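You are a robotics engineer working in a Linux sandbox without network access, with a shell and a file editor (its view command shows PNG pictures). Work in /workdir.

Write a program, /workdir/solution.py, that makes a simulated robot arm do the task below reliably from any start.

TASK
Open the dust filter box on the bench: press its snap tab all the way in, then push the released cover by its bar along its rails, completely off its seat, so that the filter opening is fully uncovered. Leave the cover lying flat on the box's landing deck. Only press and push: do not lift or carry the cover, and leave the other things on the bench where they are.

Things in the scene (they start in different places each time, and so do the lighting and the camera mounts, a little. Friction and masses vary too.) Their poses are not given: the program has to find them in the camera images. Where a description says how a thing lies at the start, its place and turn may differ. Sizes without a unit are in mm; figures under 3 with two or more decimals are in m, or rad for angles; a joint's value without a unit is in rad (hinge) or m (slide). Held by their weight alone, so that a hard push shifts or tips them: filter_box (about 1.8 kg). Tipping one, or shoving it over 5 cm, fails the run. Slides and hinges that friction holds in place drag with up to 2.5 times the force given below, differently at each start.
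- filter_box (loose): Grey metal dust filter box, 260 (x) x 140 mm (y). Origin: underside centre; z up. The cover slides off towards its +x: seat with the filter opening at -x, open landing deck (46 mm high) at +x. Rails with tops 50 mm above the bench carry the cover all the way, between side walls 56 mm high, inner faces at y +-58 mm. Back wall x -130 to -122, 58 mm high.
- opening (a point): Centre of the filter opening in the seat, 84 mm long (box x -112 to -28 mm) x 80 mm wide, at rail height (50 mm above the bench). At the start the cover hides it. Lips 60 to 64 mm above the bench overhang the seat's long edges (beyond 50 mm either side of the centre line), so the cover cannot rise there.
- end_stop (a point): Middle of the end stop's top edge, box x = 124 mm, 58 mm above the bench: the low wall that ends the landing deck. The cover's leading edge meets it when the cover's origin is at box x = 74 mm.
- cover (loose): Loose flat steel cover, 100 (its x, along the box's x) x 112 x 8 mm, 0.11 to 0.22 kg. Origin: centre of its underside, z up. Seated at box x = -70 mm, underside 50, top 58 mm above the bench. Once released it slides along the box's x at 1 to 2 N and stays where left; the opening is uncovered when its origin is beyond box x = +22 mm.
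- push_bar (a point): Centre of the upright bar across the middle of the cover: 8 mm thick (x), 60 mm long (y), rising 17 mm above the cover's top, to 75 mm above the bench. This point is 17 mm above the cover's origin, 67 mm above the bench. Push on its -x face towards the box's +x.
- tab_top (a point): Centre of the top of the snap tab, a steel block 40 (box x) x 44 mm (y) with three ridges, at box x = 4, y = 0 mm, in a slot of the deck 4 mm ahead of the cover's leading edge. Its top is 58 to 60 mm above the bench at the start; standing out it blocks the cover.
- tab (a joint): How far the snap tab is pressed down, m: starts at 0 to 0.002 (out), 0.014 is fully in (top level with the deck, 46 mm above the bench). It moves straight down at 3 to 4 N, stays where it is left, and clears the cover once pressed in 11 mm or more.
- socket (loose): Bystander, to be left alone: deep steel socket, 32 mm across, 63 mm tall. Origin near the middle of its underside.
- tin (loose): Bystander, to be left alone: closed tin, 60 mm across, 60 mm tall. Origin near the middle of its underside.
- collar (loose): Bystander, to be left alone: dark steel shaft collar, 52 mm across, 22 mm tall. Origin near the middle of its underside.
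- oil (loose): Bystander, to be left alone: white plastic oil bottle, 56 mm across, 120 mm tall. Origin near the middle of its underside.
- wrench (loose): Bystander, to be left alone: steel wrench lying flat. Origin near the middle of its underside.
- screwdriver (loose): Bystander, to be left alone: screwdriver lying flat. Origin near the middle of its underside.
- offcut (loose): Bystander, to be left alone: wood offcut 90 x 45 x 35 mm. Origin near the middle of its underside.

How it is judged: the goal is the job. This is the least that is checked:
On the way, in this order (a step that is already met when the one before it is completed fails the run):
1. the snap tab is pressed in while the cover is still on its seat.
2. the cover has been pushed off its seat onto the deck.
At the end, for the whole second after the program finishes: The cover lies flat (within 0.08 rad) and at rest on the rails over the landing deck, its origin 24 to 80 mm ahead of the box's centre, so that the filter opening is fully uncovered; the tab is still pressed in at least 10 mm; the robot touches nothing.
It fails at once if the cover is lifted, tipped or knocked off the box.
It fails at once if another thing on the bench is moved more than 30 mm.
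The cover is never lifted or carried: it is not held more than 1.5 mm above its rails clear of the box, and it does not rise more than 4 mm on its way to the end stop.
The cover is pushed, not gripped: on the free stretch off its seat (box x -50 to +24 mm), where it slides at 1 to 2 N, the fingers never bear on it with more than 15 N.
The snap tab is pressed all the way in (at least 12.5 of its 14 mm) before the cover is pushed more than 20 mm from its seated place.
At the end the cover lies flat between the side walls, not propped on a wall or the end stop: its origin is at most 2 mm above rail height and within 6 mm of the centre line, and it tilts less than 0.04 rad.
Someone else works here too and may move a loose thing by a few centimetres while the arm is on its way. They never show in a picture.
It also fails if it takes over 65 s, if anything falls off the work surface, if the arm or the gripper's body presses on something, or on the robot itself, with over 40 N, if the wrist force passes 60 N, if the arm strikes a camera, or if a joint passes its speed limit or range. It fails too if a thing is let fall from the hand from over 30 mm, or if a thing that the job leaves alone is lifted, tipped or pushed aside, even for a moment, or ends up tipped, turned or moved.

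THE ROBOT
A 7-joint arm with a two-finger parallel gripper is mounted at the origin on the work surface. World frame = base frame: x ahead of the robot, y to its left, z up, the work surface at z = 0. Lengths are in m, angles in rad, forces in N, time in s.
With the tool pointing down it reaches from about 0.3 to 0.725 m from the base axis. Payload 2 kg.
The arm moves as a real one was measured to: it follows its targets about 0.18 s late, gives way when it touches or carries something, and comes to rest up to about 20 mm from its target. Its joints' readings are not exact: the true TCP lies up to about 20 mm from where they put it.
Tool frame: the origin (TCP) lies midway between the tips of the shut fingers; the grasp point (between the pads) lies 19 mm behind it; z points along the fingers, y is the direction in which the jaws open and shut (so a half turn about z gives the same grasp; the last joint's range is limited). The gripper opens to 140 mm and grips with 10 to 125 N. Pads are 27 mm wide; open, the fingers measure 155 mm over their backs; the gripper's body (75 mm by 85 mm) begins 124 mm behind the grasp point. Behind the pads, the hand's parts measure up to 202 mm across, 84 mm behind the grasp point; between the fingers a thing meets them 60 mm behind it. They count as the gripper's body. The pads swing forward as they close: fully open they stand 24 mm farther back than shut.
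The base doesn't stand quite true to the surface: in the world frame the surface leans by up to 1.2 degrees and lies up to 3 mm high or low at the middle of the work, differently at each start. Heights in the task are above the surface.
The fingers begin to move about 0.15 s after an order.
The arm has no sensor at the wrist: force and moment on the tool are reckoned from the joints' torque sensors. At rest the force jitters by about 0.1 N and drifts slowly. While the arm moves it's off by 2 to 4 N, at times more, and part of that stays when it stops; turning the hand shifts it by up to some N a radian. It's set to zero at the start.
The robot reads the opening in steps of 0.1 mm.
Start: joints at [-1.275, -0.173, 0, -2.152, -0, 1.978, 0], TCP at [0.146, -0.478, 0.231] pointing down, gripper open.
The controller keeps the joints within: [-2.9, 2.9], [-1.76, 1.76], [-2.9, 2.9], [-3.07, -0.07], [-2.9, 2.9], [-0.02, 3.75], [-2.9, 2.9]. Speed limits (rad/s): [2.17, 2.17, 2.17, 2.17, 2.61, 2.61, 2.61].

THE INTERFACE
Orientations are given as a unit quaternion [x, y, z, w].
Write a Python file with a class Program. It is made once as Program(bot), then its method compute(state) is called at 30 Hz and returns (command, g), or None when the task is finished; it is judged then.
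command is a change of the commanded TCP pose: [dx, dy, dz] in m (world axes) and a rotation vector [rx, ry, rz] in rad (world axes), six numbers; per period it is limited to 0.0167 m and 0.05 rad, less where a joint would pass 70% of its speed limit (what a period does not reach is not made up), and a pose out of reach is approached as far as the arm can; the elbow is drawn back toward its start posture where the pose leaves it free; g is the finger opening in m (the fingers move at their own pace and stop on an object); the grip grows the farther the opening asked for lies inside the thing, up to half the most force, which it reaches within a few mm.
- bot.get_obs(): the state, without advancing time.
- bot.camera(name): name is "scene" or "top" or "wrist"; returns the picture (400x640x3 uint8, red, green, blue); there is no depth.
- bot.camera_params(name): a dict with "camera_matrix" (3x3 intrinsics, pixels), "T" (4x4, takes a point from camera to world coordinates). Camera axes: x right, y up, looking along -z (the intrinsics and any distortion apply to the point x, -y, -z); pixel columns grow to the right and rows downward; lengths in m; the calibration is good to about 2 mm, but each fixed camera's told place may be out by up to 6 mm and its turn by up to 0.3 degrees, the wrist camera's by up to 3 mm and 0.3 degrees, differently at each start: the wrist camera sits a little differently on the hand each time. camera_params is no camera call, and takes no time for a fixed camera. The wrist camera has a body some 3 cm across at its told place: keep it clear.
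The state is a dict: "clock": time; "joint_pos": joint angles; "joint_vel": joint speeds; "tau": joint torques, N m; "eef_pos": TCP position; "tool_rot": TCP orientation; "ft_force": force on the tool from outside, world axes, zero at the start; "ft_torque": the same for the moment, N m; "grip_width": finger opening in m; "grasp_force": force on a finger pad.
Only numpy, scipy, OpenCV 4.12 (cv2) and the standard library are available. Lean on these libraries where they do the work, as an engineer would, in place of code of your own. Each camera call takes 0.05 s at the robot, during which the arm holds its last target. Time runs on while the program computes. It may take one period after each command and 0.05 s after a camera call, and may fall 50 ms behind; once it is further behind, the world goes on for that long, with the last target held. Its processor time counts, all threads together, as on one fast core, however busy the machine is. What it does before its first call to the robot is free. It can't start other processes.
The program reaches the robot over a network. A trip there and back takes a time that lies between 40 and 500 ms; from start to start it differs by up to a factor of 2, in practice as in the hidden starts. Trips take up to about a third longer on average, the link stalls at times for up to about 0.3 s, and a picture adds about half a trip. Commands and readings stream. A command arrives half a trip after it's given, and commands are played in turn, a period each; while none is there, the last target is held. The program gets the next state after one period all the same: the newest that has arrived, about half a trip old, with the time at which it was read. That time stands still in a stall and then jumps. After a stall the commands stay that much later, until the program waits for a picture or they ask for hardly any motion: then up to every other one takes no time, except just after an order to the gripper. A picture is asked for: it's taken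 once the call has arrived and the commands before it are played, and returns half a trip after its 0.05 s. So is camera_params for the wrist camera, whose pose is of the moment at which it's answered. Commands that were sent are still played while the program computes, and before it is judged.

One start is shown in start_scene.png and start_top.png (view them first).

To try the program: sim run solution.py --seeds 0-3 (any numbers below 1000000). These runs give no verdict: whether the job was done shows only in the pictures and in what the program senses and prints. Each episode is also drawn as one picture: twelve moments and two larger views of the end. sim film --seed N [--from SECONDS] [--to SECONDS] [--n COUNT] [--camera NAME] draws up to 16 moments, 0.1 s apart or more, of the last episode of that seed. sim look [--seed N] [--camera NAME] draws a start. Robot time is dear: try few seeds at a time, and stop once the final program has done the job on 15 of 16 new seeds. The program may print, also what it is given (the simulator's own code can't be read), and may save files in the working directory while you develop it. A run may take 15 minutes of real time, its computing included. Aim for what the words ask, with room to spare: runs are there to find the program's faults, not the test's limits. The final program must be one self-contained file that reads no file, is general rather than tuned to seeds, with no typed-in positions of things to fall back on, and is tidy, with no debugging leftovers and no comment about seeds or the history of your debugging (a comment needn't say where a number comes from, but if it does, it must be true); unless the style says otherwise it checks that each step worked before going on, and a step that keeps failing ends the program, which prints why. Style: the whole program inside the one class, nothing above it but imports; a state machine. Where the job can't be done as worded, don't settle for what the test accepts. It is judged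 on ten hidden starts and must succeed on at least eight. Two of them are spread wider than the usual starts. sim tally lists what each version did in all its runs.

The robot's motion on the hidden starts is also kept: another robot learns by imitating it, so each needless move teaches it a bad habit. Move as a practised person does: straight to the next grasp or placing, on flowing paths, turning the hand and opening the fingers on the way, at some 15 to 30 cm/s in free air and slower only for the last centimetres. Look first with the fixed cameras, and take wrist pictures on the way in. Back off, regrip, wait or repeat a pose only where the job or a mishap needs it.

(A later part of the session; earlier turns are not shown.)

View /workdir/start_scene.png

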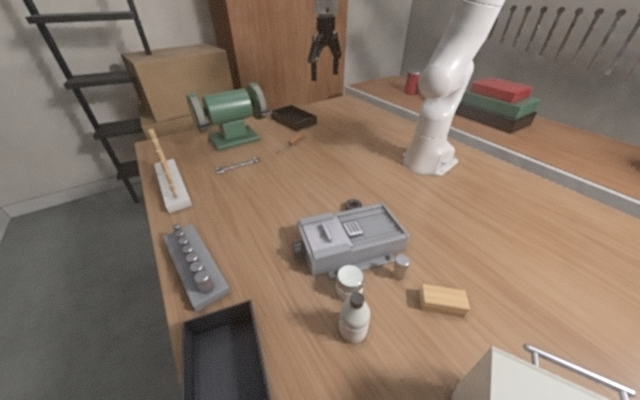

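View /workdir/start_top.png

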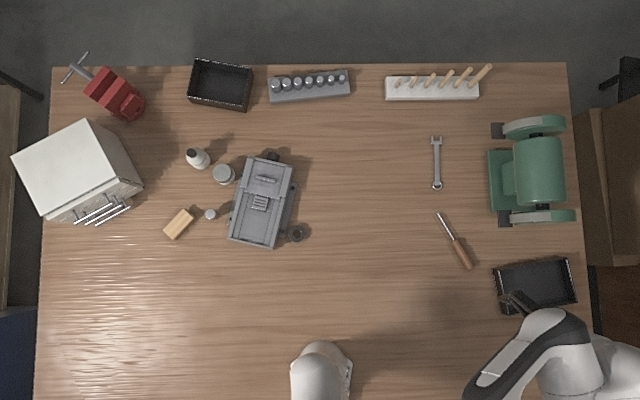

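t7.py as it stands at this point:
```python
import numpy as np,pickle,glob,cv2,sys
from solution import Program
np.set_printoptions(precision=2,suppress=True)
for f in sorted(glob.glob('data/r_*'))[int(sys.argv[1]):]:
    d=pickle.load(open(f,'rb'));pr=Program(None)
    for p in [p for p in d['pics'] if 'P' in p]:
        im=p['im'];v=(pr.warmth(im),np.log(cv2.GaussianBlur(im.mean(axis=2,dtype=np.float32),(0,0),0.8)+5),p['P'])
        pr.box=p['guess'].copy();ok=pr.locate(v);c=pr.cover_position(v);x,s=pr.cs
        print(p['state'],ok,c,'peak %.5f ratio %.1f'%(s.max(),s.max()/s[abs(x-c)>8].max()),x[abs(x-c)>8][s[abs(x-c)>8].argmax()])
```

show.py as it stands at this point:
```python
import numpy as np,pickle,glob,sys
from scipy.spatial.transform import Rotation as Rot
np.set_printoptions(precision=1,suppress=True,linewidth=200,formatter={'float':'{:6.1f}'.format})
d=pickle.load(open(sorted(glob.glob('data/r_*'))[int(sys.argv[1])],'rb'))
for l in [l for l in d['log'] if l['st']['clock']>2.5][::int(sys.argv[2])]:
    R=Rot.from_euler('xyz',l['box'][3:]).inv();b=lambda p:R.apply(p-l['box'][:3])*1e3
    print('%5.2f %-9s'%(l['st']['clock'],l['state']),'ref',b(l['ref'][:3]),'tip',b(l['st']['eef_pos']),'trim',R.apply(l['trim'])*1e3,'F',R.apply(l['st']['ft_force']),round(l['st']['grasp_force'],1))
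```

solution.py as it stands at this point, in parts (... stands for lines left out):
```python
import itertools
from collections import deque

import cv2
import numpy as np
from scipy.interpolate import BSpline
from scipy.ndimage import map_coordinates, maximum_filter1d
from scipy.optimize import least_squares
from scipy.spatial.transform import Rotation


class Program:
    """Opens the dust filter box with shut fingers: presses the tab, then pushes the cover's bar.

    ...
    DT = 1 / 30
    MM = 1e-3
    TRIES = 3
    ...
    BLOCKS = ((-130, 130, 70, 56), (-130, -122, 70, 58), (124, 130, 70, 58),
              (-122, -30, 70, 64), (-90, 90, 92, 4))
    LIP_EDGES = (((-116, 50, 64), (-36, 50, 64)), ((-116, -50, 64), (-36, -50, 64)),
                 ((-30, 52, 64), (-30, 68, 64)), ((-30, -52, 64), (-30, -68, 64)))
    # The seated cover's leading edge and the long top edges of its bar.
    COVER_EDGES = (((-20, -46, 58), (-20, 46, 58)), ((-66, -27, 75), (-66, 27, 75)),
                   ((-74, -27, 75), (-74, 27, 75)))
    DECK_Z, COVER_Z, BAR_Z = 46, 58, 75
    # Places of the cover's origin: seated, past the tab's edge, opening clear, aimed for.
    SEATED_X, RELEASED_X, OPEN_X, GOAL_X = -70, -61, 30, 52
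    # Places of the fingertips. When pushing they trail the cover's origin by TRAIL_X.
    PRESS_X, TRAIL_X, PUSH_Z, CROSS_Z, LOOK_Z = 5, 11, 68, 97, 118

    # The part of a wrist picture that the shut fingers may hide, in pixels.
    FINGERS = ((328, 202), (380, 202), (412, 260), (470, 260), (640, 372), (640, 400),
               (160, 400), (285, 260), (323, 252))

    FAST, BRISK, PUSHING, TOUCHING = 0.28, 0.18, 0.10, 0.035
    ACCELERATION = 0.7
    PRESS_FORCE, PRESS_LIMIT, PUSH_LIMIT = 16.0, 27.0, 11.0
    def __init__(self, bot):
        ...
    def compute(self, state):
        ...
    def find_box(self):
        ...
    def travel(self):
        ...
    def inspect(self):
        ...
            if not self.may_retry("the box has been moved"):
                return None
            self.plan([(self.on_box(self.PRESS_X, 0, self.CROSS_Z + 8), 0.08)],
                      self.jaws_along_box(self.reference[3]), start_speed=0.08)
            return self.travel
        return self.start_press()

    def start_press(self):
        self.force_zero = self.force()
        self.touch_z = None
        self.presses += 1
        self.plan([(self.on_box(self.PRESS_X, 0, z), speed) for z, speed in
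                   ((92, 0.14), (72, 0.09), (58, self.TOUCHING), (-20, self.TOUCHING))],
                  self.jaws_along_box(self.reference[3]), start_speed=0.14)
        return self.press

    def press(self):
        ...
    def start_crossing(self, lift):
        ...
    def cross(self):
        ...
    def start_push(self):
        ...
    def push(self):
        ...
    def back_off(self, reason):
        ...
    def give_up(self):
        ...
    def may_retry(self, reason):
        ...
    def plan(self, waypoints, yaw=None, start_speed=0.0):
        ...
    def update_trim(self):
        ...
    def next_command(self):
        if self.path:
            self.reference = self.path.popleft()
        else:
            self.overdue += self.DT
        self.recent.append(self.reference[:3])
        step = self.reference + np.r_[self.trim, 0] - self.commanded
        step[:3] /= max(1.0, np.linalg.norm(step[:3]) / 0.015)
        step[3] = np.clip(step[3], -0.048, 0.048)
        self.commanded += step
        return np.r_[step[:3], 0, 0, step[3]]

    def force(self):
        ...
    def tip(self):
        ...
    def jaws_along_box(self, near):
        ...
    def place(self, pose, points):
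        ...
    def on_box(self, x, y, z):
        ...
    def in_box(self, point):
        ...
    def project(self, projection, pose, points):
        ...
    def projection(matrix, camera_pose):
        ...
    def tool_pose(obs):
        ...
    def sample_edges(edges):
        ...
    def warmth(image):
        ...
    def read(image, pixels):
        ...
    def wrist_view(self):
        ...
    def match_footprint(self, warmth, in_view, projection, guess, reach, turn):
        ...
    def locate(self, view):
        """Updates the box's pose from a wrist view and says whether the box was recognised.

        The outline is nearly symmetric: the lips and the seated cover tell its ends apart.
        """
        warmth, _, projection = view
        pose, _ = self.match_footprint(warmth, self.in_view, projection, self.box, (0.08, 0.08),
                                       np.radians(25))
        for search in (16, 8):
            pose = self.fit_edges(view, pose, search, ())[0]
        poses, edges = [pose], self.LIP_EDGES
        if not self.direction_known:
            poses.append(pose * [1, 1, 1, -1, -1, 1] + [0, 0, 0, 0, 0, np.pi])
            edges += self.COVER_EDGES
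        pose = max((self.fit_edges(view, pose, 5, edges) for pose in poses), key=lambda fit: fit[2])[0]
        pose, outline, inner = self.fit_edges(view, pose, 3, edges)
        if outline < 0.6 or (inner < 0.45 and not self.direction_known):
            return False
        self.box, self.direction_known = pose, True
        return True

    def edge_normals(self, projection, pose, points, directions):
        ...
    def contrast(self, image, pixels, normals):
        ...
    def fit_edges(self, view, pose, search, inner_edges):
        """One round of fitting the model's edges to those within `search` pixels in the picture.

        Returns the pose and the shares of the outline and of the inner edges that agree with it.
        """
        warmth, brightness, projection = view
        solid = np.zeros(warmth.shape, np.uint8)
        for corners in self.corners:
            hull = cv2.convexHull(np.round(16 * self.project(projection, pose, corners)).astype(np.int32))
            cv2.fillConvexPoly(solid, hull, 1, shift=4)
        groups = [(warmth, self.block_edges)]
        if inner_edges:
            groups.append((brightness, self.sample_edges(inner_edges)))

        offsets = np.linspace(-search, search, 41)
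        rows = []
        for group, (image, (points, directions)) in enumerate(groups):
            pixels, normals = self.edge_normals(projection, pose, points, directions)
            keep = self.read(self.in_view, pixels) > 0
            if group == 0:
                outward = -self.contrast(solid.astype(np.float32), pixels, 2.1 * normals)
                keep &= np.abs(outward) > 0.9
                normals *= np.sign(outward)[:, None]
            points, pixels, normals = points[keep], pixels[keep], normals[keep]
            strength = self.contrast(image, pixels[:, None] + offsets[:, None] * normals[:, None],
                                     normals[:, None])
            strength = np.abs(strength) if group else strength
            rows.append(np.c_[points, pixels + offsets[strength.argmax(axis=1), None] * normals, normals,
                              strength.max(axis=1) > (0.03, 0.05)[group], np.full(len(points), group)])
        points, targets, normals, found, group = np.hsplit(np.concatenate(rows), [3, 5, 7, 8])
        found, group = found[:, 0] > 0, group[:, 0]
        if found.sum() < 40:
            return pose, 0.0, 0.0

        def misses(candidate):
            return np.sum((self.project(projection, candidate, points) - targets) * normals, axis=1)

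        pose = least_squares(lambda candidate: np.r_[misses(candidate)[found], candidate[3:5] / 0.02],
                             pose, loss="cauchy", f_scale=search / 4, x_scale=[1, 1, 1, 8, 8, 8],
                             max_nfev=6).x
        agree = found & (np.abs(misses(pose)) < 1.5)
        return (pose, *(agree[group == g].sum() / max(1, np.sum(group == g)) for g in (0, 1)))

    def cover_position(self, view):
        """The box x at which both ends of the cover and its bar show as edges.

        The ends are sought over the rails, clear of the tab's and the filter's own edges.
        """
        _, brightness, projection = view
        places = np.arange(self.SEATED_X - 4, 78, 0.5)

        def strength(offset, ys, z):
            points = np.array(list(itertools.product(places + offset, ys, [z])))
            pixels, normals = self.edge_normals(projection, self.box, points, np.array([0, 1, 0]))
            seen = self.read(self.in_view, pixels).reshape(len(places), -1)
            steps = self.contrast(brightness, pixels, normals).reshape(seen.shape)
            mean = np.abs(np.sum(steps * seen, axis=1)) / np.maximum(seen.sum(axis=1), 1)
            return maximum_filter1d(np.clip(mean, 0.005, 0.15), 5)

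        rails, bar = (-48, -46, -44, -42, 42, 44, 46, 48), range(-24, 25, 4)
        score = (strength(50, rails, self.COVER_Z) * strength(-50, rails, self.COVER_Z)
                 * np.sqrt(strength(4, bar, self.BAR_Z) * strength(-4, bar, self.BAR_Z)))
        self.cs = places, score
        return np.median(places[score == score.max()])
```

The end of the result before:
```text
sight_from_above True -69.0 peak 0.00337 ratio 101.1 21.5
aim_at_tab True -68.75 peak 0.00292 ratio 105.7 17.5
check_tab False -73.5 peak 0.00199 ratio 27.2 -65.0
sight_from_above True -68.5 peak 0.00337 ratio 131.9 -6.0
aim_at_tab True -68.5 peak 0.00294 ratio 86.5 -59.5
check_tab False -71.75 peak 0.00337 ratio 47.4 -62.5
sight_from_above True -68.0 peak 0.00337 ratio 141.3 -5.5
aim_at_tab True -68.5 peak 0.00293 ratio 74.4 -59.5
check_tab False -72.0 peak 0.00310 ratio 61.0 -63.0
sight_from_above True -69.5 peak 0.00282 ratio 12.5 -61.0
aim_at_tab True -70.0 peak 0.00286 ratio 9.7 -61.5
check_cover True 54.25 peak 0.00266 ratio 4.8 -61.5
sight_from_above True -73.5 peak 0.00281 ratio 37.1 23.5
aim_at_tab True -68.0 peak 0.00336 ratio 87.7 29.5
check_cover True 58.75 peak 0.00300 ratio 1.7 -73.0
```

```bash
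cd /workdir; python - <<'E'
s=open('solution.py').read()
s=s[:s.index("    def cover_position")]+'''    def cover_position(self, view):
        """The box x at which the cover's ends and its bar show as edges with plain steel between.

        The ends are sought over the rails, clear of the tab's and the filter's own edges.
        """
        _, brightness, projection = view
        places = np.arange(self.SEATED_X - 4, 78, 0.5)

        def step(offset, ys, z):
            points = np.array(list(itertools.product(places + offset, ys, [z])))
            pixels, normals = self.edge_normals(projection, self.box, points, np.array([0, 1, 0]))
            seen = self.read(self.in_view, pixels).reshape(len(places), -1)
            steps = self.contrast(brightness, pixels, normals).reshape(seen.shape)
            return np.abs(np.sum(steps * seen, axis=1)) / np.maximum(seen.sum(axis=1), 1)

        def edge(offset, ys, z):
            return maximum_filter1d(np.clip(step(offset, ys, z), 0.005, 0.2), 5)

        rails, middle = (-48, -46, -44, -42, 42, 44, 46, 48), (-24, -12, 0, 12, 24)
        ends = edge(50, rails, self.COVER_Z) * edge(-50, rails, self.COVER_Z)
        bar = np.sqrt(edge(4, middle, self.BAR_Z) * edge(-4, middle, self.BAR_Z))
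        clutter = sum(uniform_filter1d(step(offset, middle, self.COVER_Z), 50) for offset in (-30, 30))
        score = ends * bar / (clutter + 0.03) ** 2
        self.cs = places, score
        return places[np.argmax(score)]
'''
s=s.replace("maximum_filter1d\n","maximum_filter1d, uniform_filter1d\n")
s=s.replace('''    def start_press(self):
''','''    def start_press(self):
        self.cover_x = self.SEATED_X
''')
open('solution.py','w').write(s)
E
python t7.py 0;cat solution.py dev_tail.py > dev.py; sim run dev.py --seeds 116,3,4,5 ; python show.py -1 3
```

```text
sight_from_above True -69.0 peak 2.25523 ratio 185.2 28.5
aim_at_tab True -69.0 peak 1.55605 ratio 308.8 74.0
check_tab False -74.0 peak 0.77578 ratio 78.4 -8.0
sight_from_above True -69.0 peak 2.40026 ratio 446.4 71.5
aim_at_tab True -69.0 peak 1.47172 ratio 316.7 75.0
check_tab False -72.0 peak 1.68649 ratio 194.3 -63.0
sight_from_above True -68.5 peak 2.28284 ratio 353.3 72.0
aim_at_tab True -69.0 peak 1.63835 ratio 330.3 -59.5
check_tab False -71.5 peak 1.31254 ratio 169.9 -63.0
sight_from_above True -70.0 peak 3.27076 ratio 69.7 -61.5
aim_at_tab True -70.0 peak 3.32032 ratio 60.0 -61.5
check_cover True 55.0 peak 2.19048 ratio 214.5 63.5
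sight_from_above True -74.0 peak 3.38703 ratio 336.4 24.0
aim_at_tab True -68.0 peak 3.82798 ratio 435.0 29.0
check_cover True 58.5 peak 1.74801 ratio 92.5 -73.0
seed 116: ran (11.88 s)
  peaks (forces smoothed over 0.04 s; joint_speed as a share of its limit): {'wrist_N': 24.92, 'joint_speed': 0.41}
  printed:
    top [620. 115.] -10 0.8
    3.94 inspect          True [632.1 105.4  55.9] [ -0.1   2.3 170.1] [0.89 0.86] tip [ 15.  -5. 128.] moved 27 in 0.23 cpu 0.027
    cover -69.5
    5.73 pressed [ 6.6  1.9 46. ] dz -0.5 touch 12.5
    10.54 inspect          True [632.5 102.6  46.2] [  0.    2.4 169.9] [0.94 0.68] tip [  9.  -3. 144.] moved 50 in 0.40 cpu 0.032
    cover 55.0
    Done: the cover lies on the deck at box x = 55 mm.
    over bar z>=101, back x -102, push z 57..74 y -11..7 end x 43 Fmax 4.5 pad 0.2
seed 3: ran (10.27 s)
  peaks (forces smoothed over 0.04 s; joint_speed as a share of its limit): {'wrist_N': 20.8, 'joint_speed': 0.24}
  printed:
    top [ 590. -110.] -75 0.84
    3.15 inspect          True [ 599.1 -117.    52.8] [ -1.9   1.4 103.9] [0.94 0.97] tip [  8.   7. 132.] moved 23 in 0.17 cpu 0.040
    cover -69.0
    4.78 pressed [ 5.1  0.9 46. ] dz -2.0 touch 12.4
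    8.94 inspect          True [ 599.1 -116.7   48.4] [ -1.7   1.6 103.8] [0.97 1.  ] tip [  7.  -2. 135.] moved 35 in 0.23 cpu 0.028
    cover 49.5
    Done: the cover lies on the deck at box x = 50 mm.
    over bar z>=98, back x -105, push z 64..70 y -8..1 end x 42 Fmax 3.4 pad 0.6
seed 4: ran (11.65 s, 0.1 s of it while the program computed)
  peaks (forces smoothed over 0.04 s; joint_speed as a share of its limit): {'wrist_N': 24.32, 'joint_speed': 0.27}
  printed:
    top [570. -30.] 15 0.83
    3.30 inspect          True [588.4 -39.3  53.4] [-1.4  0.2 13.9] [0.95 0.78] tip [-11.  12. 134.] moved 21 in 0.16 cpu 0.031
    cover -70.0
    5.05 pressed [-1.4  0.6 46. ] dz 0.4 touch 12.4
    9.66 inspect          False [588.4 -39.3  53.8] [-1.4  0.2 13.9] [0.35 0.41] tip [ 23.  -5. 131.] moved 57 in 0.34 cpu 0.024
    Trying again: the wrist camera does not see the box.
    10.27 inspect          True [589.2 -39.6  53.6] [-1.3  0.2 13.9] [0.96 0.55] tip [ 16.  -6. 137.] moved 2 in 0.13 cpu 0.028
    cover 57.5
    Done: the cover lies on the deck at box x = 58 mm.
    over bar z>=90, back x -100, push z 64..71 y -2..8 end x 47 Fmax 4.5 pad 0.2
seed 5: ran (10.69 s)
  peaks (forces smoothed over 0.04 s; joint_speed as a share of its limit): {'wrist_N': 23.84, 'joint_speed': 0.21}
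  printed:
    top [510.  65.] 50 0.83
    3.47 inspect          True [521.6  57.2  54. ] [-0.7 -0.8 50.4] [0.79 1.  ] tip [  6.  20. 135.] moved 25 in 0.20 cpu 0.045
    cover -69.0
    5.17 pressed [ 5.2  3.4 46. ] dz -2.6 touch 13.0
    9.36 inspect          True [523.6  57.4  46.4] [-0.8 -1.2 50.4] [0.93 0.91] tip [ 21.  -3. 134.] moved 37 in 0.22 cpu 0.024
    cover 57.5
    Done: the cover lies on the deck at box x = 58 mm.
    over bar z>=91, back x -101, push z 65..71 y -2..9 end x 48 Fmax 5.0 pad 0.2
seed 3 drawn, picture: /workdir/pics/film_12_3.png
seed 4 drawn, picture: /workdir/pics/film_12_4.png
seed 5 drawn, picture: /workdir/pics/film_12_5.png
seed 116 drawn, picture: /workdir/pics/film_12_116.png
4 run
 2.52 travel    ref [ -80.1 -157.2  207.1] tip [-137.1 -240.9  218.4] trim [   0.0    0.0    2.1] F [   1.0   -1.2    0.8] 0.0
 2.62 travel    ref [ -66.9 -133.0  203.9] tip [-124.3 -215.9  216.4] trim [   0.0    0.0    2.1] F [   1.0   -2.5   -0.0] 0.0
 2.73 travel    ref [ -53.8 -108.8  200.5] tip [-111.8 -192.4  214.1] trim [   0.0    0.0    2.1] F [   1.8   -1.8    0.7] 0.0
 2.82 travel    ref [ -40.9  -84.8  196.7] tip [-100.4 -171.4  211.7] trim [   0.0    0.0    2.1] F [  -0.6   -1.8   -0.3] 0.0
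 2.92 travel    ref [ -28.1  -61.2  192.3] tip [ -86.8 -146.5  208.8] trim [   0.0    0.0    2.1] F [   0.4   -1.9    1.9] 0.0
 3.02 travel    ref [ -15.6  -38.1  187.2] tip [ -74.3 -123.5  205.9] trim [   0.0    0.0    2.1] F [   1.5   -1.9    0.7] 0.0
 3.12 travel    ref [  -5.1  -18.8  181.4] tip [ -61.4 -100.5  202.8] trim [   0.0    0.0    2.1] F [  -0.4   -1.9    1.9] 0.0
 3.23 travel    ref [   1.8   -5.9  175.5] tip [ -47.8  -76.8  199.1] trim [   0.0    0.0    2.1] F [   0.8   -1.6    0.4] 0.0
 3.33 travel    ref [   4.9   -0.2  169.5] tip [ -34.1  -52.4  194.5] trim [   0.0    0.0    2.1] F [   0.9   -1.0    0.5] 0.0
 3.42 travel    ref [   5.0   -0.0  161.8] tip [ -22.6  -31.7  189.0] trim [   0.0    0.0    2.1] F [  -0.1   -1.7    0.3] 0.0
 3.51 travel    ref [   5.0   -0.0  147.2] tip [ -13.4  -15.3  182.0] trim [   0.0    0.0    2.1] F [   1.6   -0.4    1.6] 0.0
 3.62 travel    ref [   5.0    0.0  128.8] tip [  -6.6   -3.4  171.7] trim [   0.0    0.0    2.1] F [   1.8    0.3    0.0] 0.0
 3.71 press     ref [   8.8   -5.6  104.3] tip [  18.5   -6.2  154.8] trim [  -0.1   -0.0    2.1] F [  -2.2   -0.4    1.1] 0.0
 4.04 press     ref [   5.9   -1.4   91.7] tip [  15.0   -5.1  114.8] trim [  -1.0   -0.1    2.1] F [  -0.5    0.4    0.4] 0.0
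 4.14 press     ref [   5.0    0.0   79.8] tip [  15.7   -5.9  107.9] trim [  -2.1   -0.1    2.1] F [  -0.5    0.1   -0.1] 0.0
 4.23 press     ref [   5.0    0.0   70.3] tip [  14.1   -4.9  104.6] trim [  -3.1   -0.1    2.1] F [  -0.5    0.9    0.6] 0.0
 4.34 press     ref [   5.0    0.0   63.4] tip [  10.5   -1.1   97.8] trim [  -3.4   -0.1    2.1] F [  -0.5    2.2    0.9] 0.0
 4.44 press     ref [   5.0    0.0   58.0] tip [   8.2    1.9   87.7] trim [  -3.4   -0.3    2.1] F [  -0.9    1.5    1.8] 0.0
 4.54 press     ref [   5.0   -0.0   53.1] tip [   7.2    2.8   76.4] trim [  -3.4   -0.8    2.1] F [  -2.6    0.4    1.0] 0.0
 4.64 press     ref [   5.0    0.0   48.5] tip [   6.8    2.6   66.7] trim [  -3.4   -1.3    2.1] F [  -1.6    1.1    1.2] 0.0
 4.74 press     ref [   5.0   -0.0   44.1] tip [   6.5    2.1   59.6] trim [  -3.6   -1.8    2.1] F [  -1.6    1.5    0.8] 0.0
 4.83 press     ref [   5.0    0.0   39.9] tip [   6.5    2.1   56.3] trim [  -3.6   -1.8    2.1] F [  -1.0    2.1    4.3] 1.6
 4.94 press     ref [   5.0   -0.0   35.8] tip [   6.5    2.1   54.9] trim [  -3.6   -1.8    2.1] F [  -1.5    2.1    5.9] 1.6
 5.04 press     ref [   5.0   -0.0   31.8] tip [   6.5    2.1   53.1] trim [  -3.6   -1.8    2.1] F [  -0.8    1.7    4.8] 1.7
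 5.14 press     ref [   5.0    0.0   27.9] tip [   6.6    2.0   50.0] trim [  -3.6   -1.8    2.1] F [  -0.2    1.1    5.4] 1.7
 5.24 press     ref [   5.0    0.0   24.1] tip [   6.7    1.9   45.9] trim [  -3.6   -1.8    2.1] F [   0.2    1.4    4.8] 2.2
 5.34 press     ref [   5.0    0.0   20.3] tip [   6.5    1.9   45.6] trim [  -3.6   -1.8    2.1] F [   3.2    3.3   14.1] 6.8
 5.44 press     ref [   5.0   -0.0   16.6] tip [   6.6    1.9   45.5] trim [  -3.6   -1.8    2.1] F [   2.8    2.9   16.1] 7.4
 5.48 press     ref [   5.0   -0.0   13.0] tip [   6.6    1.9   45.5] trim [  -3.6   -1.8    2.1] F [   2.9    3.1   16.9] 7.9
 5.48 press     ref [   5.0   -0.0    9.3] tip [   6.6    1.9   45.5] trim [  -3.6   -1.8    2.1] F [   2.9    3.1   16.9] 7.9
 5.73 cross     ref [   5.0   -0.0   13.7] tip [   6.6    1.9   46.0] trim [  -3.6   -1.8    2.1] F [   3.6    3.4   20.1] 9.5
 5.84 cross     ref [   5.0   -0.0   36.7] tip [   6.6    1.9   46.0] trim [  -3.6   -1.8    2.1] F [   3.7    3.5   20.0] 9.5
 5.94 cross     ref [   5.0   -0.0   60.2] tip [   6.6    1.9   46.0] trim [  -3.6   -1.8    2.1] F [   4.3    3.7   21.9] 10.4
 6.04 cross     ref [   3.1   -0.0   76.9] tip [   6.6    1.9   45.9] trim [  -3.6   -1.8    2.1] F [   4.9    4.0   23.7] 11.4
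 6.14 cross     ref [  -0.4   -0.0   86.6] tip [   6.6    1.9   45.9] trim [  -3.6   -1.8    2.1] F [   5.0    4.1   24.4] 11.9
 6.23 cross     ref [  -8.2   -0.0   92.3] tip [   6.5    1.7   46.3] trim [  -3.6   -1.8    2.1] F [   3.1    3.5   12.8] 6.2
 6.34 cross     ref [ -23.7   -0.0   95.7] tip [   6.3    1.6   47.0] trim [  -3.6   -1.9    2.1] F [  -1.4    1.4   -0.2] 0.0
 6.44 cross     ref [ -41.2   -0.0   96.9] tip [   3.6    1.4   50.6] trim [  -3.7   -2.2    2.1] F [   0.5    1.4   -1.6] 0.0
 6.54 cross     ref [ -58.7    0.0   96.9] tip [  -2.2    0.6   60.6] trim [  -3.7   -2.4    2.1] F [  -1.7    0.7   -2.4] 0.0
 6.64 cross     ref [ -76.1    0.0   95.8] tip [  -6.9    0.7   73.5] trim [  -3.7   -2.5    2.1] F [  -2.3    1.5    0.7] 0.0
 6.74 cross     ref [ -91.4   -0.0   92.8] tip [ -12.7    1.4   85.2] trim [  -3.7   -2.7    2.1] F [  -1.2   -0.4    0.2] 0.0
 6.84 cross     ref [ -99.0    0.0   88.0] tip [ -21.5    3.3   95.2] trim [  -3.7   -3.3    2.1] F [  -1.2    3.4    0.9] 0.0
 6.94 cross     ref [ -99.0    0.0   88.0] tip [ -34.2    5.0  102.3] trim [  -3.7   -4.2    1.4] F [   0.9    1.3    0.1] 0.0
 7.04 cross     ref [ -99.0    0.0   88.0] tip [ -49.6    6.3  104.9] trim [  -3.7   -5.3    0.2] F [   0.1    1.3    1.6] 0.0
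 7.14 push      ref [ -99.1    0.0   83.0] tip [ -66.2    7.0  103.6] trim [  -3.7   -6.5   -1.0] F [  -0.7    2.0    1.4] 0.0
 7.24 push      ref [ -98.4   -0.0   75.2] tip [ -82.0    7.0   99.1] trim [  -3.7   -7.7   -1.8] F [  -0.4    1.3    0.8] 0.0
 7.33 push      ref [ -95.3   -0.0   68.9] tip [ -92.9    6.1   92.5] trim [  -3.7   -8.9   -1.8] F [  -2.4    1.2   -0.0] 0.0
 7.43 push      ref [ -89.2   -0.0   68.0] tip [ -99.2    4.2   85.2] trim [  -3.7   -9.9   -1.8] F [  -1.8    1.7   -0.8] 0.0
 7.54 push      ref [ -82.6    0.0   68.0] tip [-101.9    1.3   80.6] trim [  -3.3  -10.3   -1.8] F [  -0.5    2.3    0.2] 0.0
 7.63 push      ref [ -75.2    0.0   68.0] tip [-101.9   -1.0   77.8] trim [  -2.7  -10.3   -1.8] F [  -0.7    1.4    2.3] 0.0
 7.73 push      ref [ -66.7   -0.0   68.0] tip [ -99.7   -2.5   73.3] trim [  -2.4   -9.8   -1.8] F [  -0.7    1.7    2.5] 0.0
 7.84 push      ref [ -57.6   -0.0   68.0] tip [ -97.0   -4.0   67.9] trim [  -2.4   -9.1   -1.8] F [  -1.3    0.7    2.4] 0.0
 7.94 push      ref [ -48.1   -0.0   68.0] tip [ -93.4   -5.5   64.1] trim [  -2.4   -8.1   -1.3] F [  -0.6    1.2    1.3] 0.0
 8.03 push      ref [ -38.4   -0.0   68.0] tip [ -90.6   -7.7   60.9] trim [  -2.4   -6.9   -0.2] F [  -0.9    1.5    0.0] 0.0
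 8.14 push      ref [ -28.5   -0.0   68.0] tip [ -86.0   -9.7   57.7] trim [  -2.4   -5.7    1.0] F [  -1.8    1.0    1.8] 0.0
 8.24 push      ref [ -18.6   -0.0   68.0] tip [ -80.9  -10.5   57.1] trim [  -2.4   -4.9    1.8] F [  -1.9    1.4    0.8] 0.0
 8.34 push      ref [  -8.7   -0.0   68.0] tip [ -73.4  -10.5   57.8] trim [  -2.1   -3.7    3.0] F [  -1.3    1.8    0.2] 0.0
 8.43 push      ref [   1.2    0.0   68.0] tip [ -65.0   -9.8   58.4] trim [  -1.9   -2.5    4.2] F [  -1.5   -0.1   -0.3] 0.1
 8.54 push      ref [  11.1   -0.0   68.0] tip [ -54.5   -8.6   59.4] trim [  -1.8   -1.3    5.4] F [  -2.2    0.9    0.0] 0.1
 8.64 push      ref [  21.1    0.0   68.0] tip [ -44.6   -7.5   60.8] trim [  -1.7   -0.1    6.6] F [  -2.6    0.3    0.0] 0.1
 8.74 push      ref [  31.0   -0.0   68.0] tip [ -34.4   -6.4   62.1] trim [  -1.7    1.1    7.8] F [  -2.9    0.6    1.0] 0.1
 8.84 push      ref [  40.9   -0.0   68.0] tip [ -24.0   -5.2   63.4] trim [  -1.7    2.2    8.8] F [  -1.2    2.1   -0.1] 0.2
 8.94 push      ref [  46.6   -0.0   68.0] tip [ -13.4   -4.0   64.7] trim [  -1.7    3.1    9.6] F [  -1.9    2.8    0.7] 0.2
 9.04 push      ref [  47.0   -0.0   68.0] tip [  -3.0   -2.6   66.0] trim [  -1.7    3.7   10.1] F [  -0.3    1.5    0.2] 0.2
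 9.13 push      ref [  47.0   -0.0   68.0] tip [   6.6   -1.3   67.2] trim [  -1.7    4.0   10.3] F [  -2.2    1.7    0.7] 0.2
 9.24 push      ref [  47.0   -0.0   68.0] tip [  17.8    0.3   68.6] trim [  -1.7    4.1   10.3] F [  -1.3    0.9   -2.8] 0.2
 9.34 travel    ref [  43.7   -0.0   68.1] tip [  27.9    1.8   69.8] trim [  -1.7    3.8   10.0] F [  -1.9    1.2   -0.6] 0.1
 9.44 travel    ref [  33.9   -0.0   69.3] tip [  36.2    3.3   71.3] trim [  -1.7    3.3    9.5] F [  -0.8    1.4   -0.3] 0.1
 9.54 travel    ref [  23.4    0.0   74.3] tip [  40.8    5.0   72.9] trim [  -1.7    2.4    9.2] F [  -1.1    1.3    0.6] 0.1
 9.64 travel    ref [  18.4   -0.0   83.1] tip [  42.4    6.4   73.9] trim [  -1.7    1.2    9.2] F [  -1.6    0.3    0.4] 0.2
 9.73 travel    ref [  16.3    0.0   97.5] tip [  42.6    7.1   74.2] trim [  -1.7    0.0    9.2] F [  -1.3   -0.3    0.6] 0.1
 9.83 travel    ref [  15.4   -0.0  114.4] tip [  42.2    8.2   74.2] trim [  -1.7   -1.2    9.2] F [  -0.8   -0.7    0.5] 0.0
 9.93 travel    ref [  15.0    0.0  128.8] tip [  39.9    9.6   75.2] trim [  -1.7   -2.4    9.2] F [   0.6   -1.0   -0.0] 0.0
10.04 travel    ref [  15.0   -0.0  136.5] tip [  31.1    9.5   80.1] trim [  -1.7   -3.6    9.2] F [   1.1    0.5   -0.5] 0.0
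```

```bash
cd /workdir; cat > t8.py <<'E'
import numpy as np,pickle,glob,cv2,sys
from solution import Program
np.set_printoptions(precision=3,suppress=True)
o=[]
for f in sorted(glob.glob('data/r_*'))[-4:]:
    d=pickle.load(open(f,'rb'));pr=Program(None)
    for p in [p for p in d['pics'] if 'P' in p]:
        im=p['im'];v=(pr.warmth(im),np.log(cv2.GaussianBlur(im.mean(axis=2,dtype=np.float32),(0,0),0.8)+5),p['P'])
        g,s=pr.match_footprint(v[0],pr.in_view,v[2],p['guess'],(.08,.08),np.radians(25));q=g;out=im[...,::-1].copy()
        print(f[-10:],p['guess'],g,s)
        for k in (16,8,5,3):
            q,a,b=pr.fit_edges(v,q,k,pr.LIP_EDGES if k<6 else ());print('   ',q,round(a,2),round(b,2))
        for pose,c in((g,(255,0,0)),(q,(0,0,255))):
            for u in pr.project(v[2],pose,pr.block_edges[0]): cv2.circle(out,tuple(np.round(u).astype(int)),0,c,-1)
        cv2.polylines(out,[np.array(pr.FINGERS)],True,(0,255,0));o.append(out)
cv2.imwrite('m.png',np.vstack([np.hstack(o[i:i+3]) for i in range(0,9,3)]))
E
python t8.py
cat > t9.py <<'E'
import numpy as np,pickle,glob
from scipy.signal import lfilter
np.set_printoptions(precision=3,suppress=True)
for f in sorted(glob.glob('data/r_*'))[1:]:
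    d=pickle.load(open(f,'rb'));L=d['log'];P=np.array([l['st']['eef_pos'] for l in L]);C=np.array([l['ref'][:3]+l['trim'] for l in L]);t=np.array([l['st']['clock'] for l in L])
    I=[i for i,l in enumerate(L) if l['state']=='push'];r=np.hypot(P[:,0],P[:,1]);b=np.arctan2(P[:,1],P[:,0])
    print(f[-10:],[('r %.2f vr %4.0f vt %4.0f ez %5.1f'%(r[i],(r[i+3]-r[i-3])*5e3,(b[i+3]-b[i-3])*5e3*r[i],1e3*(P[i,2]-C[i-11,2]))) for i in I[28::9]])
E
python t9.py
```

View /workdir/m.png

```text
564089.pkl [ 0.59  -0.11   0.     0.     0.    -1.309] [ 0.595 -0.125  0.     0.     0.    -1.309] 0.6287137269973755
    [ 0.604 -0.121  0.003 -0.002 -0.002 -1.308] 0.28 0.0
    [ 0.602 -0.122  0.007  0.015 -0.034 -1.325] 0.87 0.0
    [ 0.602 -0.122  0.008  0.025 -0.076 -1.33 ] 0.94 0.0
    [ 0.602 -0.122  0.008  0.023 -0.077 -1.33 ] 0.95 0.0
564089.pkl [ 0.602 -0.122  0.005 -0.033  0.024  1.813] [ 0.597 -0.122  0.005 -0.033  0.024  1.813] 0.6739062666893005
    [ 0.599 -0.122  0.005 -0.03   0.026  1.817] 0.2 0.0
    [ 0.602 -0.121  0.004 -0.028  0.026  1.82 ] 0.72 0.0
    [ 0.602 -0.122  0.002 -0.028  0.027  1.813] 0.97 1.0
    [ 0.602 -0.122  0.003 -0.03   0.029  1.812] 0.97 1.0
257714.pkl [0.51  0.065 0.    0.    0.    0.873] [0.51  0.055 0.    0.    0.    0.873] 0.5666947960853577
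    [ 0.523  0.056  0.015  0.005 -0.008  0.892] 0.32 0.0
    [ 0.521  0.054  0.012  0.001 -0.008  0.878] 0.39 0.0
    [ 0.52   0.055  0.01  -0.009 -0.01   0.877] 0.64 1.0
    [ 0.52   0.054  0.009 -0.012 -0.011  0.877] 0.8 1.0
257714.pkl [ 0.52   0.054  0.005 -0.012 -0.015  0.88 ] [ 0.52   0.059  0.005 -0.012 -0.015  0.88 ] 0.6830270886421204
    [ 0.525  0.053  0.003 -0.004 -0.017  0.882] 0.11 0.0
    [ 0.523  0.054  0.002 -0.005 -0.018  0.881] 0.62 0.0
    [ 0.523  0.055  0.002 -0.005 -0.018  0.88 ] 0.69 0.45
    [ 0.522  0.055  0.    -0.015 -0.021  0.88 ] 0.93 0.91
191992.pkl [ 0.57  -0.03   0.     0.     0.     0.262] [ 0.58  -0.035  0.     0.     0.     0.262] 0.5620002150535583
    [ 0.584 -0.043  0.002 -0.001 -0.001  0.261] 0.3 0.0
    [ 0.585 -0.042  0.007 -0.008 -0.004  0.247] 0.79 0.0
    [ 0.585 -0.041  0.007 -0.024 -0.001  0.242] 0.94 0.77
    [ 0.585 -0.041  0.008 -0.024  0.001  0.242] 0.95 0.77
191992.pkl [ 0.585 -0.041  0.008 -0.024  0.004  0.242] [ 0.585 -0.041  0.008 -0.024  0.004  0.242] 0.6526585817337036
    [ 0.58  -0.046  0.002 -0.041 -0.004  0.237] 0.11 0.0
    [ 0.58  -0.044  0.002 -0.041 -0.004  0.241] 0.38 0.0
    [ 0.58  -0.044  0.002 -0.041 -0.004  0.241] 0.33 0.41
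    [ 0.58  -0.044  0.002 -0.041 -0.004  0.241] 0.35 0.41
191992.pkl [ 0.585 -0.041  0.008 -0.024  0.004  0.242] [ 0.585 -0.036  0.008 -0.024  0.004  0.242] 0.6842685341835022
    [ 0.586 -0.043  0.008 -0.018  0.006  0.247] 0.35 0.0
    [ 0.585 -0.042  0.008 -0.022  0.009  0.241] 0.97 0.0
    [ 0.585 -0.042  0.007 -0.022  0.002  0.242] 0.97 0.55
    [ 0.585 -0.042  0.008 -0.022  0.003  0.243] 0.96 0.55
057611.pkl [ 0.62   0.115  0.     0.     0.    -0.175] [ 0.635  0.11   0.     0.     0.    -0.175] 0.6086025238037109
    [ 0.635  0.102  0.001  0.001 -0.003 -0.176] 0.25 0.0
    [ 0.636  0.105  0.005 -0.011 -0.032 -0.173] 0.76 0.0
    [ 0.638  0.104  0.01  -0.014 -0.023 -0.174] 0.87 0.31
    [ 0.638  0.105  0.01  -0.002 -0.027 -0.174] 0.89 0.31
057611.pkl [ 0.638  0.104  0.01  -0.001  0.041  2.968] [ 0.638  0.104  0.01  -0.001  0.041  2.968] 0.6815065145492554
    [ 0.638  0.102  0.009 -0.001  0.041  2.965] 0.52 0.0
    [0.636 0.102 0.001 0.006 0.04  2.964] 0.61 0.0
    [0.639 0.101 0.002 0.004 0.041 2.963] 0.81 0.68
    [0.638 0.102 0.    0.001 0.041 2.965] 0.94 0.68
759369.pkl ['r 0.63 vr  -38 vt   21 ez  -4.5', 'r 0.61 vr  -90 vt   40 ez  -7.6', 'r 0.58 vr  -95 vt   47 ez  -6.5', 'r 0.55 vr  -90 vt   58 ez  -5.9']
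614077.pkl ['r 0.74 vr  -11 vt   28 ez  -2.6', 'r 0.73 vr  -65 vt   20 ez  -3.4', 'r 0.70 vr -110 vt   35 ez  -7.5', 'r 0.67 vr -115 vt   23 ez  -9.5']
564089.pkl ['r 0.65 vr  -14 vt   73 ez  -4.4', 'r 0.64 vr  -46 vt   81 ez  -6.7', 'r 0.62 vr  -53 vt   81 ez  -6.2', 'r 0.61 vr  -38 vt   68 ez  -5.3']
257714.pkl ['r 0.46 vr   60 vt   58 ez   1.0', 'r 0.48 vr   80 vt   71 ez   1.2', 'r 0.51 vr   86 vt   70 ez   0.8', 'r 0.53 vr   80 vt   71 ez  -0.2']
191992.pkl ['r 0.50 vr   55 vt   25 ez   0.1', 'r 0.52 vr  103 vt   25 ez   1.4', 'r 0.55 vr  104 vt   26 ez   1.0', 'r 0.58 vr   96 vt   24 ez   0.5']
057611.pkl ['r 0.73 vr  -27 vt   30 ez  -4.7', 'r 0.72 vr  -77 vt   21 ez  -8.2', 'r 0.69 vr  -99 vt   22 ez  -8.4', 'r 0.66 vr -104 vt   22 ez  -8.1', 'r 0.63 vr -106 vt   22 ez  -7.5']
```

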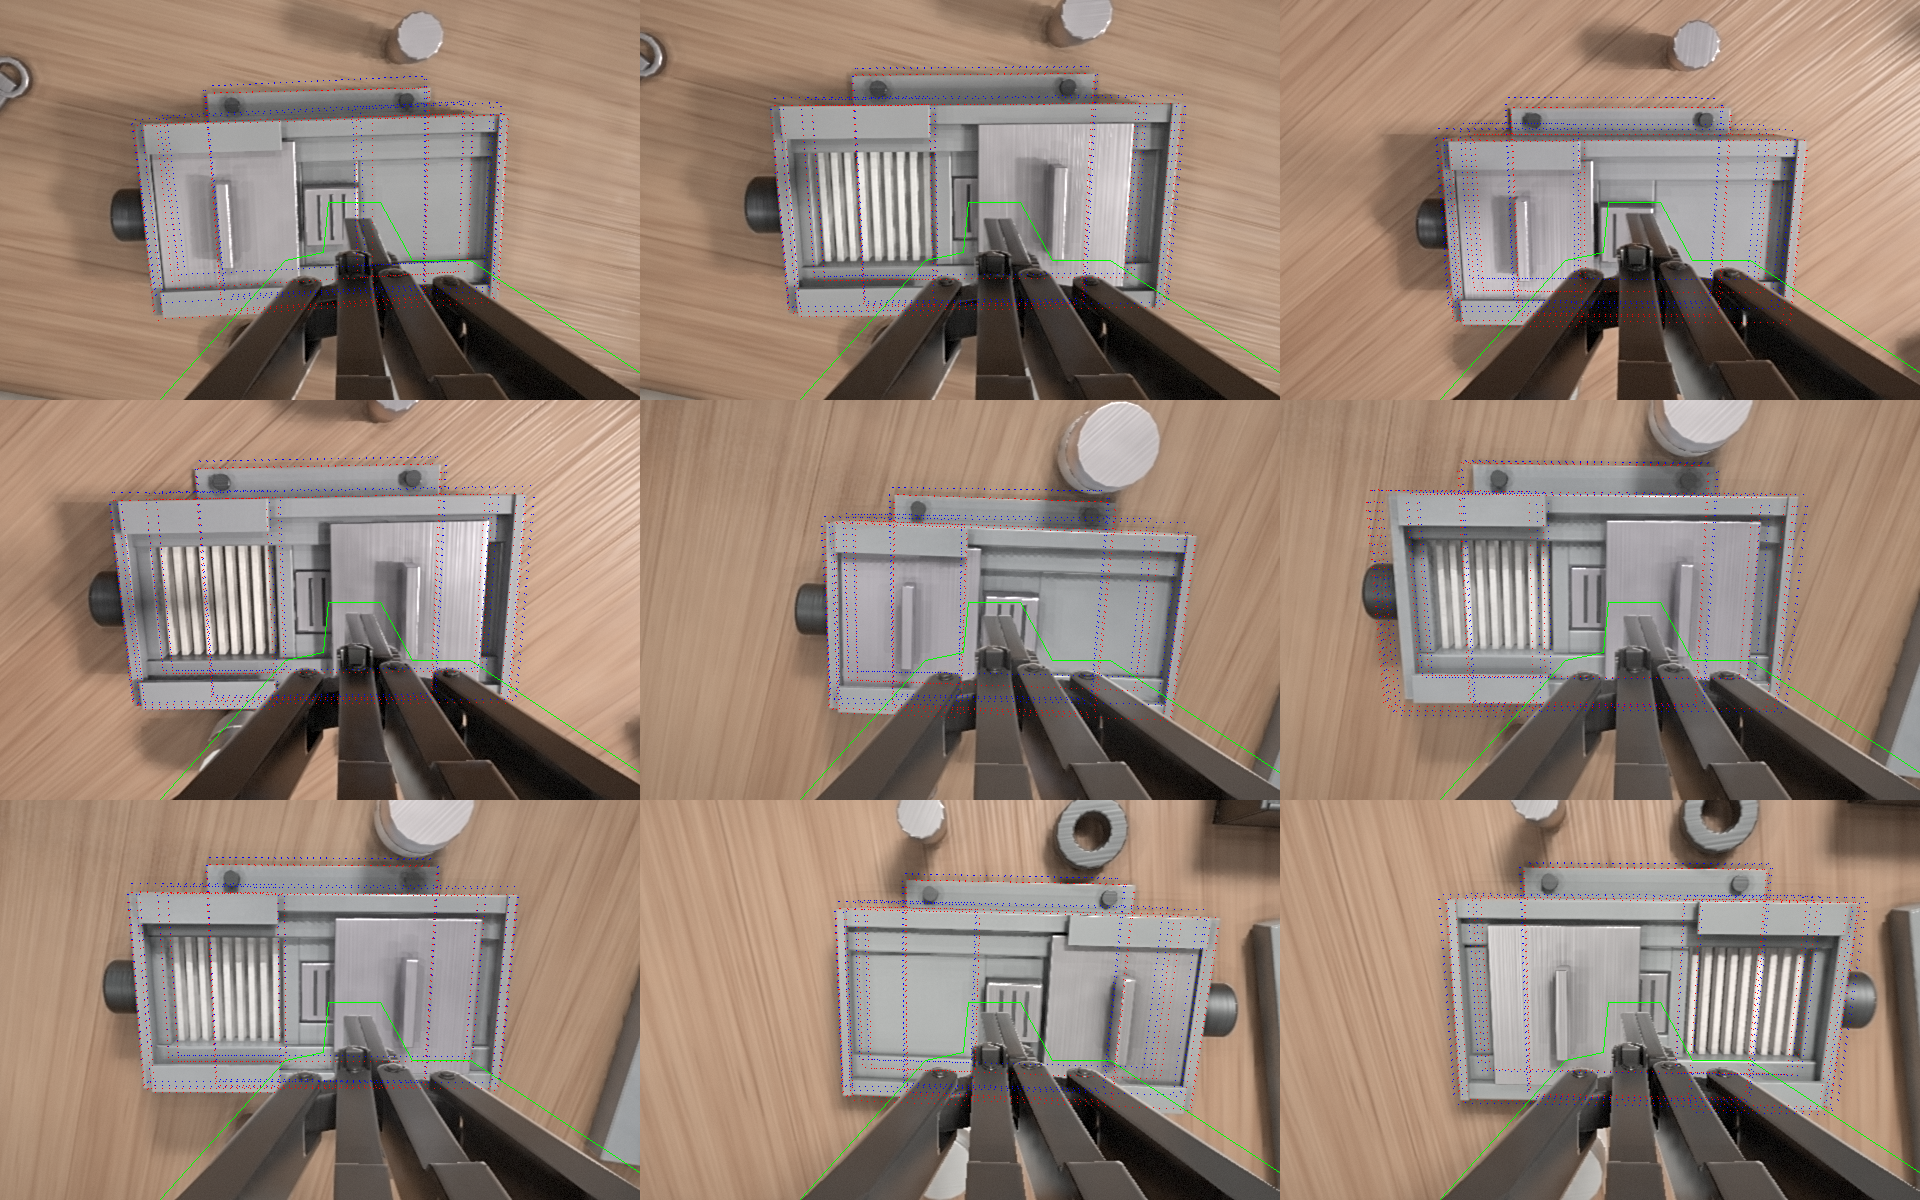

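```bash
cd /workdir; python - <<'E'
s=open('solution.py').read()
a=s.index("        def misses(");b=s.index("        agree = found")
s=s[:a]+'''        def misses(candidate):
            return np.sum((self.project(projection, candidate, points) - targets) * normals, axis=1)

        def residuals(change):
            tilt = (pose + change)[3:5]
            return np.r_[misses(pose + change)[found], tilt / 0.02]

        pose = pose + least_squares(residuals, np.zeros(6), loss="soft_l1", f_scale=search / 6,
                                    x_scale=[0.01] * 3 + [0.03] * 3, max_nfev=8, ftol=1e-3).x
'''+s[b:]
s=s.replace("for search in (16, 8):","for search in (22, 10):")
s=s.replace('''        if self.path:
            self.reference = self.path.popleft()
''','''        radius = np.linalg.norm(self.reference[:2])
        if self.path:
            self.reference = self.path.popleft()
''').replace('''        step = self.reference + np.r_[self.trim, 0] - self.commanded
''','''        # The hand dips while it is drawn toward the base and rides high while it reaches out.
        outward = (np.linalg.norm(self.reference[:2]) - radius) / self.DT
        lift = -0.045 * np.clip(outward, -0.12, 0.12)
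        step = self.reference + np.r_[self.trim, 0] + [0, 0, lift, 0] - self.commanded
''').replace("5, 11, 68, 97, 118","6, 11, 67, 97, 118")
open('solution.py','w').write(s)
E
cat > t10.py <<'E'
import numpy as np,pickle,glob,cv2,sys,time
from solution import Program
np.set_printoptions(precision=1,suppress=True)
rng=np.random.default_rng(0)
for f in sorted(glob.glob('data/r_*'))[int(sys.argv[1]):]:
    d=pickle.load(open(f,'rb'));pr=Program(None)
    for k,p in enumerate([p for p in d['pics'] if 'P' in p]):
        im=p['im'];v=(pr.warmth(im),np.log(cv2.GaussianBlur(im.mean(axis=2,dtype=np.float32),(0,0),0.8)+5),p['P']);R=[];t=time.time()
        for i in range(12):
            first=p['cover']<-60 and k==0
            pr.direction_known=not first;pr.box=p['box']+rng.uniform(-1,1,6)*[.05,.05,.022,0,0,.3]*(i>0)
            if first: pr.box[3:5]=0;pr.box[5]+=np.pi*(i%2)
            if pr.locate(v): R.append(np.r_[pr.on_box(4,0,46)*1e3,np.degrees(pr.box[3:5]),np.degrees(pr.box[5])%360,pr.cover_position(v)])
        print(k,len(R),np.median(R,0),np.ptp(R,axis=0),round((time.time()-t)/12,3))
E
python t10.py 1
```

```text
0 12 [499.6 221.9  54.4   0.1  -0.1 170.  -70. ] [0. 0. 0. 0. 0. 0. 0.] 0.059
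1 12 [498.9 230.1  51.5   0.1   0.1 170.  -70. ] [0.  0.  0.1 0.  0.  0.  0. ] 0.046
2 12 [500.5 229.3  48.6   0.3   0.3 169.9  55.5] [0.  0.  0.  0.  0.  0.  0.5] 0.037
0 12 [628.4  98.8  56.6  -0.1   1.8 170.  -69.5] [0.  0.  0.  0.1 0.  0.  0. ] 0.045
1 12 [631.  104.6  52.4  -0.    1.3 170.  -68.5] [0. 0. 0. 0. 0. 0. 0.] 0.048
2 12 [629.4 104.4  45.5   0.1   1.6 170.1  58.5] [0. 0. 0. 0. 0. 0. 0.] 0.039
0 12 [ 599.2 -117.    52.8   -1.9    1.4  103.9  -69. ] [0. 0. 0. 0. 0. 0. 0.] 0.044
1 12 [ 599.1 -116.7   48.5   -1.7    1.6  103.8   49.5] [0. 0. 0. 0. 0. 0. 0.] 0.033
0 10 [521.6  57.1  53.6  -0.7  -0.8  50.4 -69. ] [0.  0.  0.1 0.  0.1 0.  0. ] 0.047
1 11 [523.9  57.4  45.3  -0.7  -0.7  50.4  57.5] [0.5 0.  0.7 0.3 0.6 0.3 0.5] 0.032
0 12 [588.4 -39.3  53.4  -1.4   0.2  13.9 -70. ] [0. 0. 0. 0. 0. 0. 0.] 0.033
1 12 [591.1 -39.8  35.   -1.2   0.2  13.8  57.5] [14.2  3.6 23.8  1.4  6.7  0.1 15.5] 0.029
2 12 [589.2 -39.6  53.5  -1.3   0.1  13.9  57.5] [0.  0.  0.1 0.  0.  0.  0. ] 0.028
0 12 [632.2 105.4  55.9   0.    2.  170.  -69.5] [0.  0.  0.1 0.  0.  0.  0. ] 0.035
1 12 [632.3 102.4  45.1  -0.3   2.2 170.   55. ] [0.1 0.  0.1 0.1 0.  0.  0. ] 0.031
```

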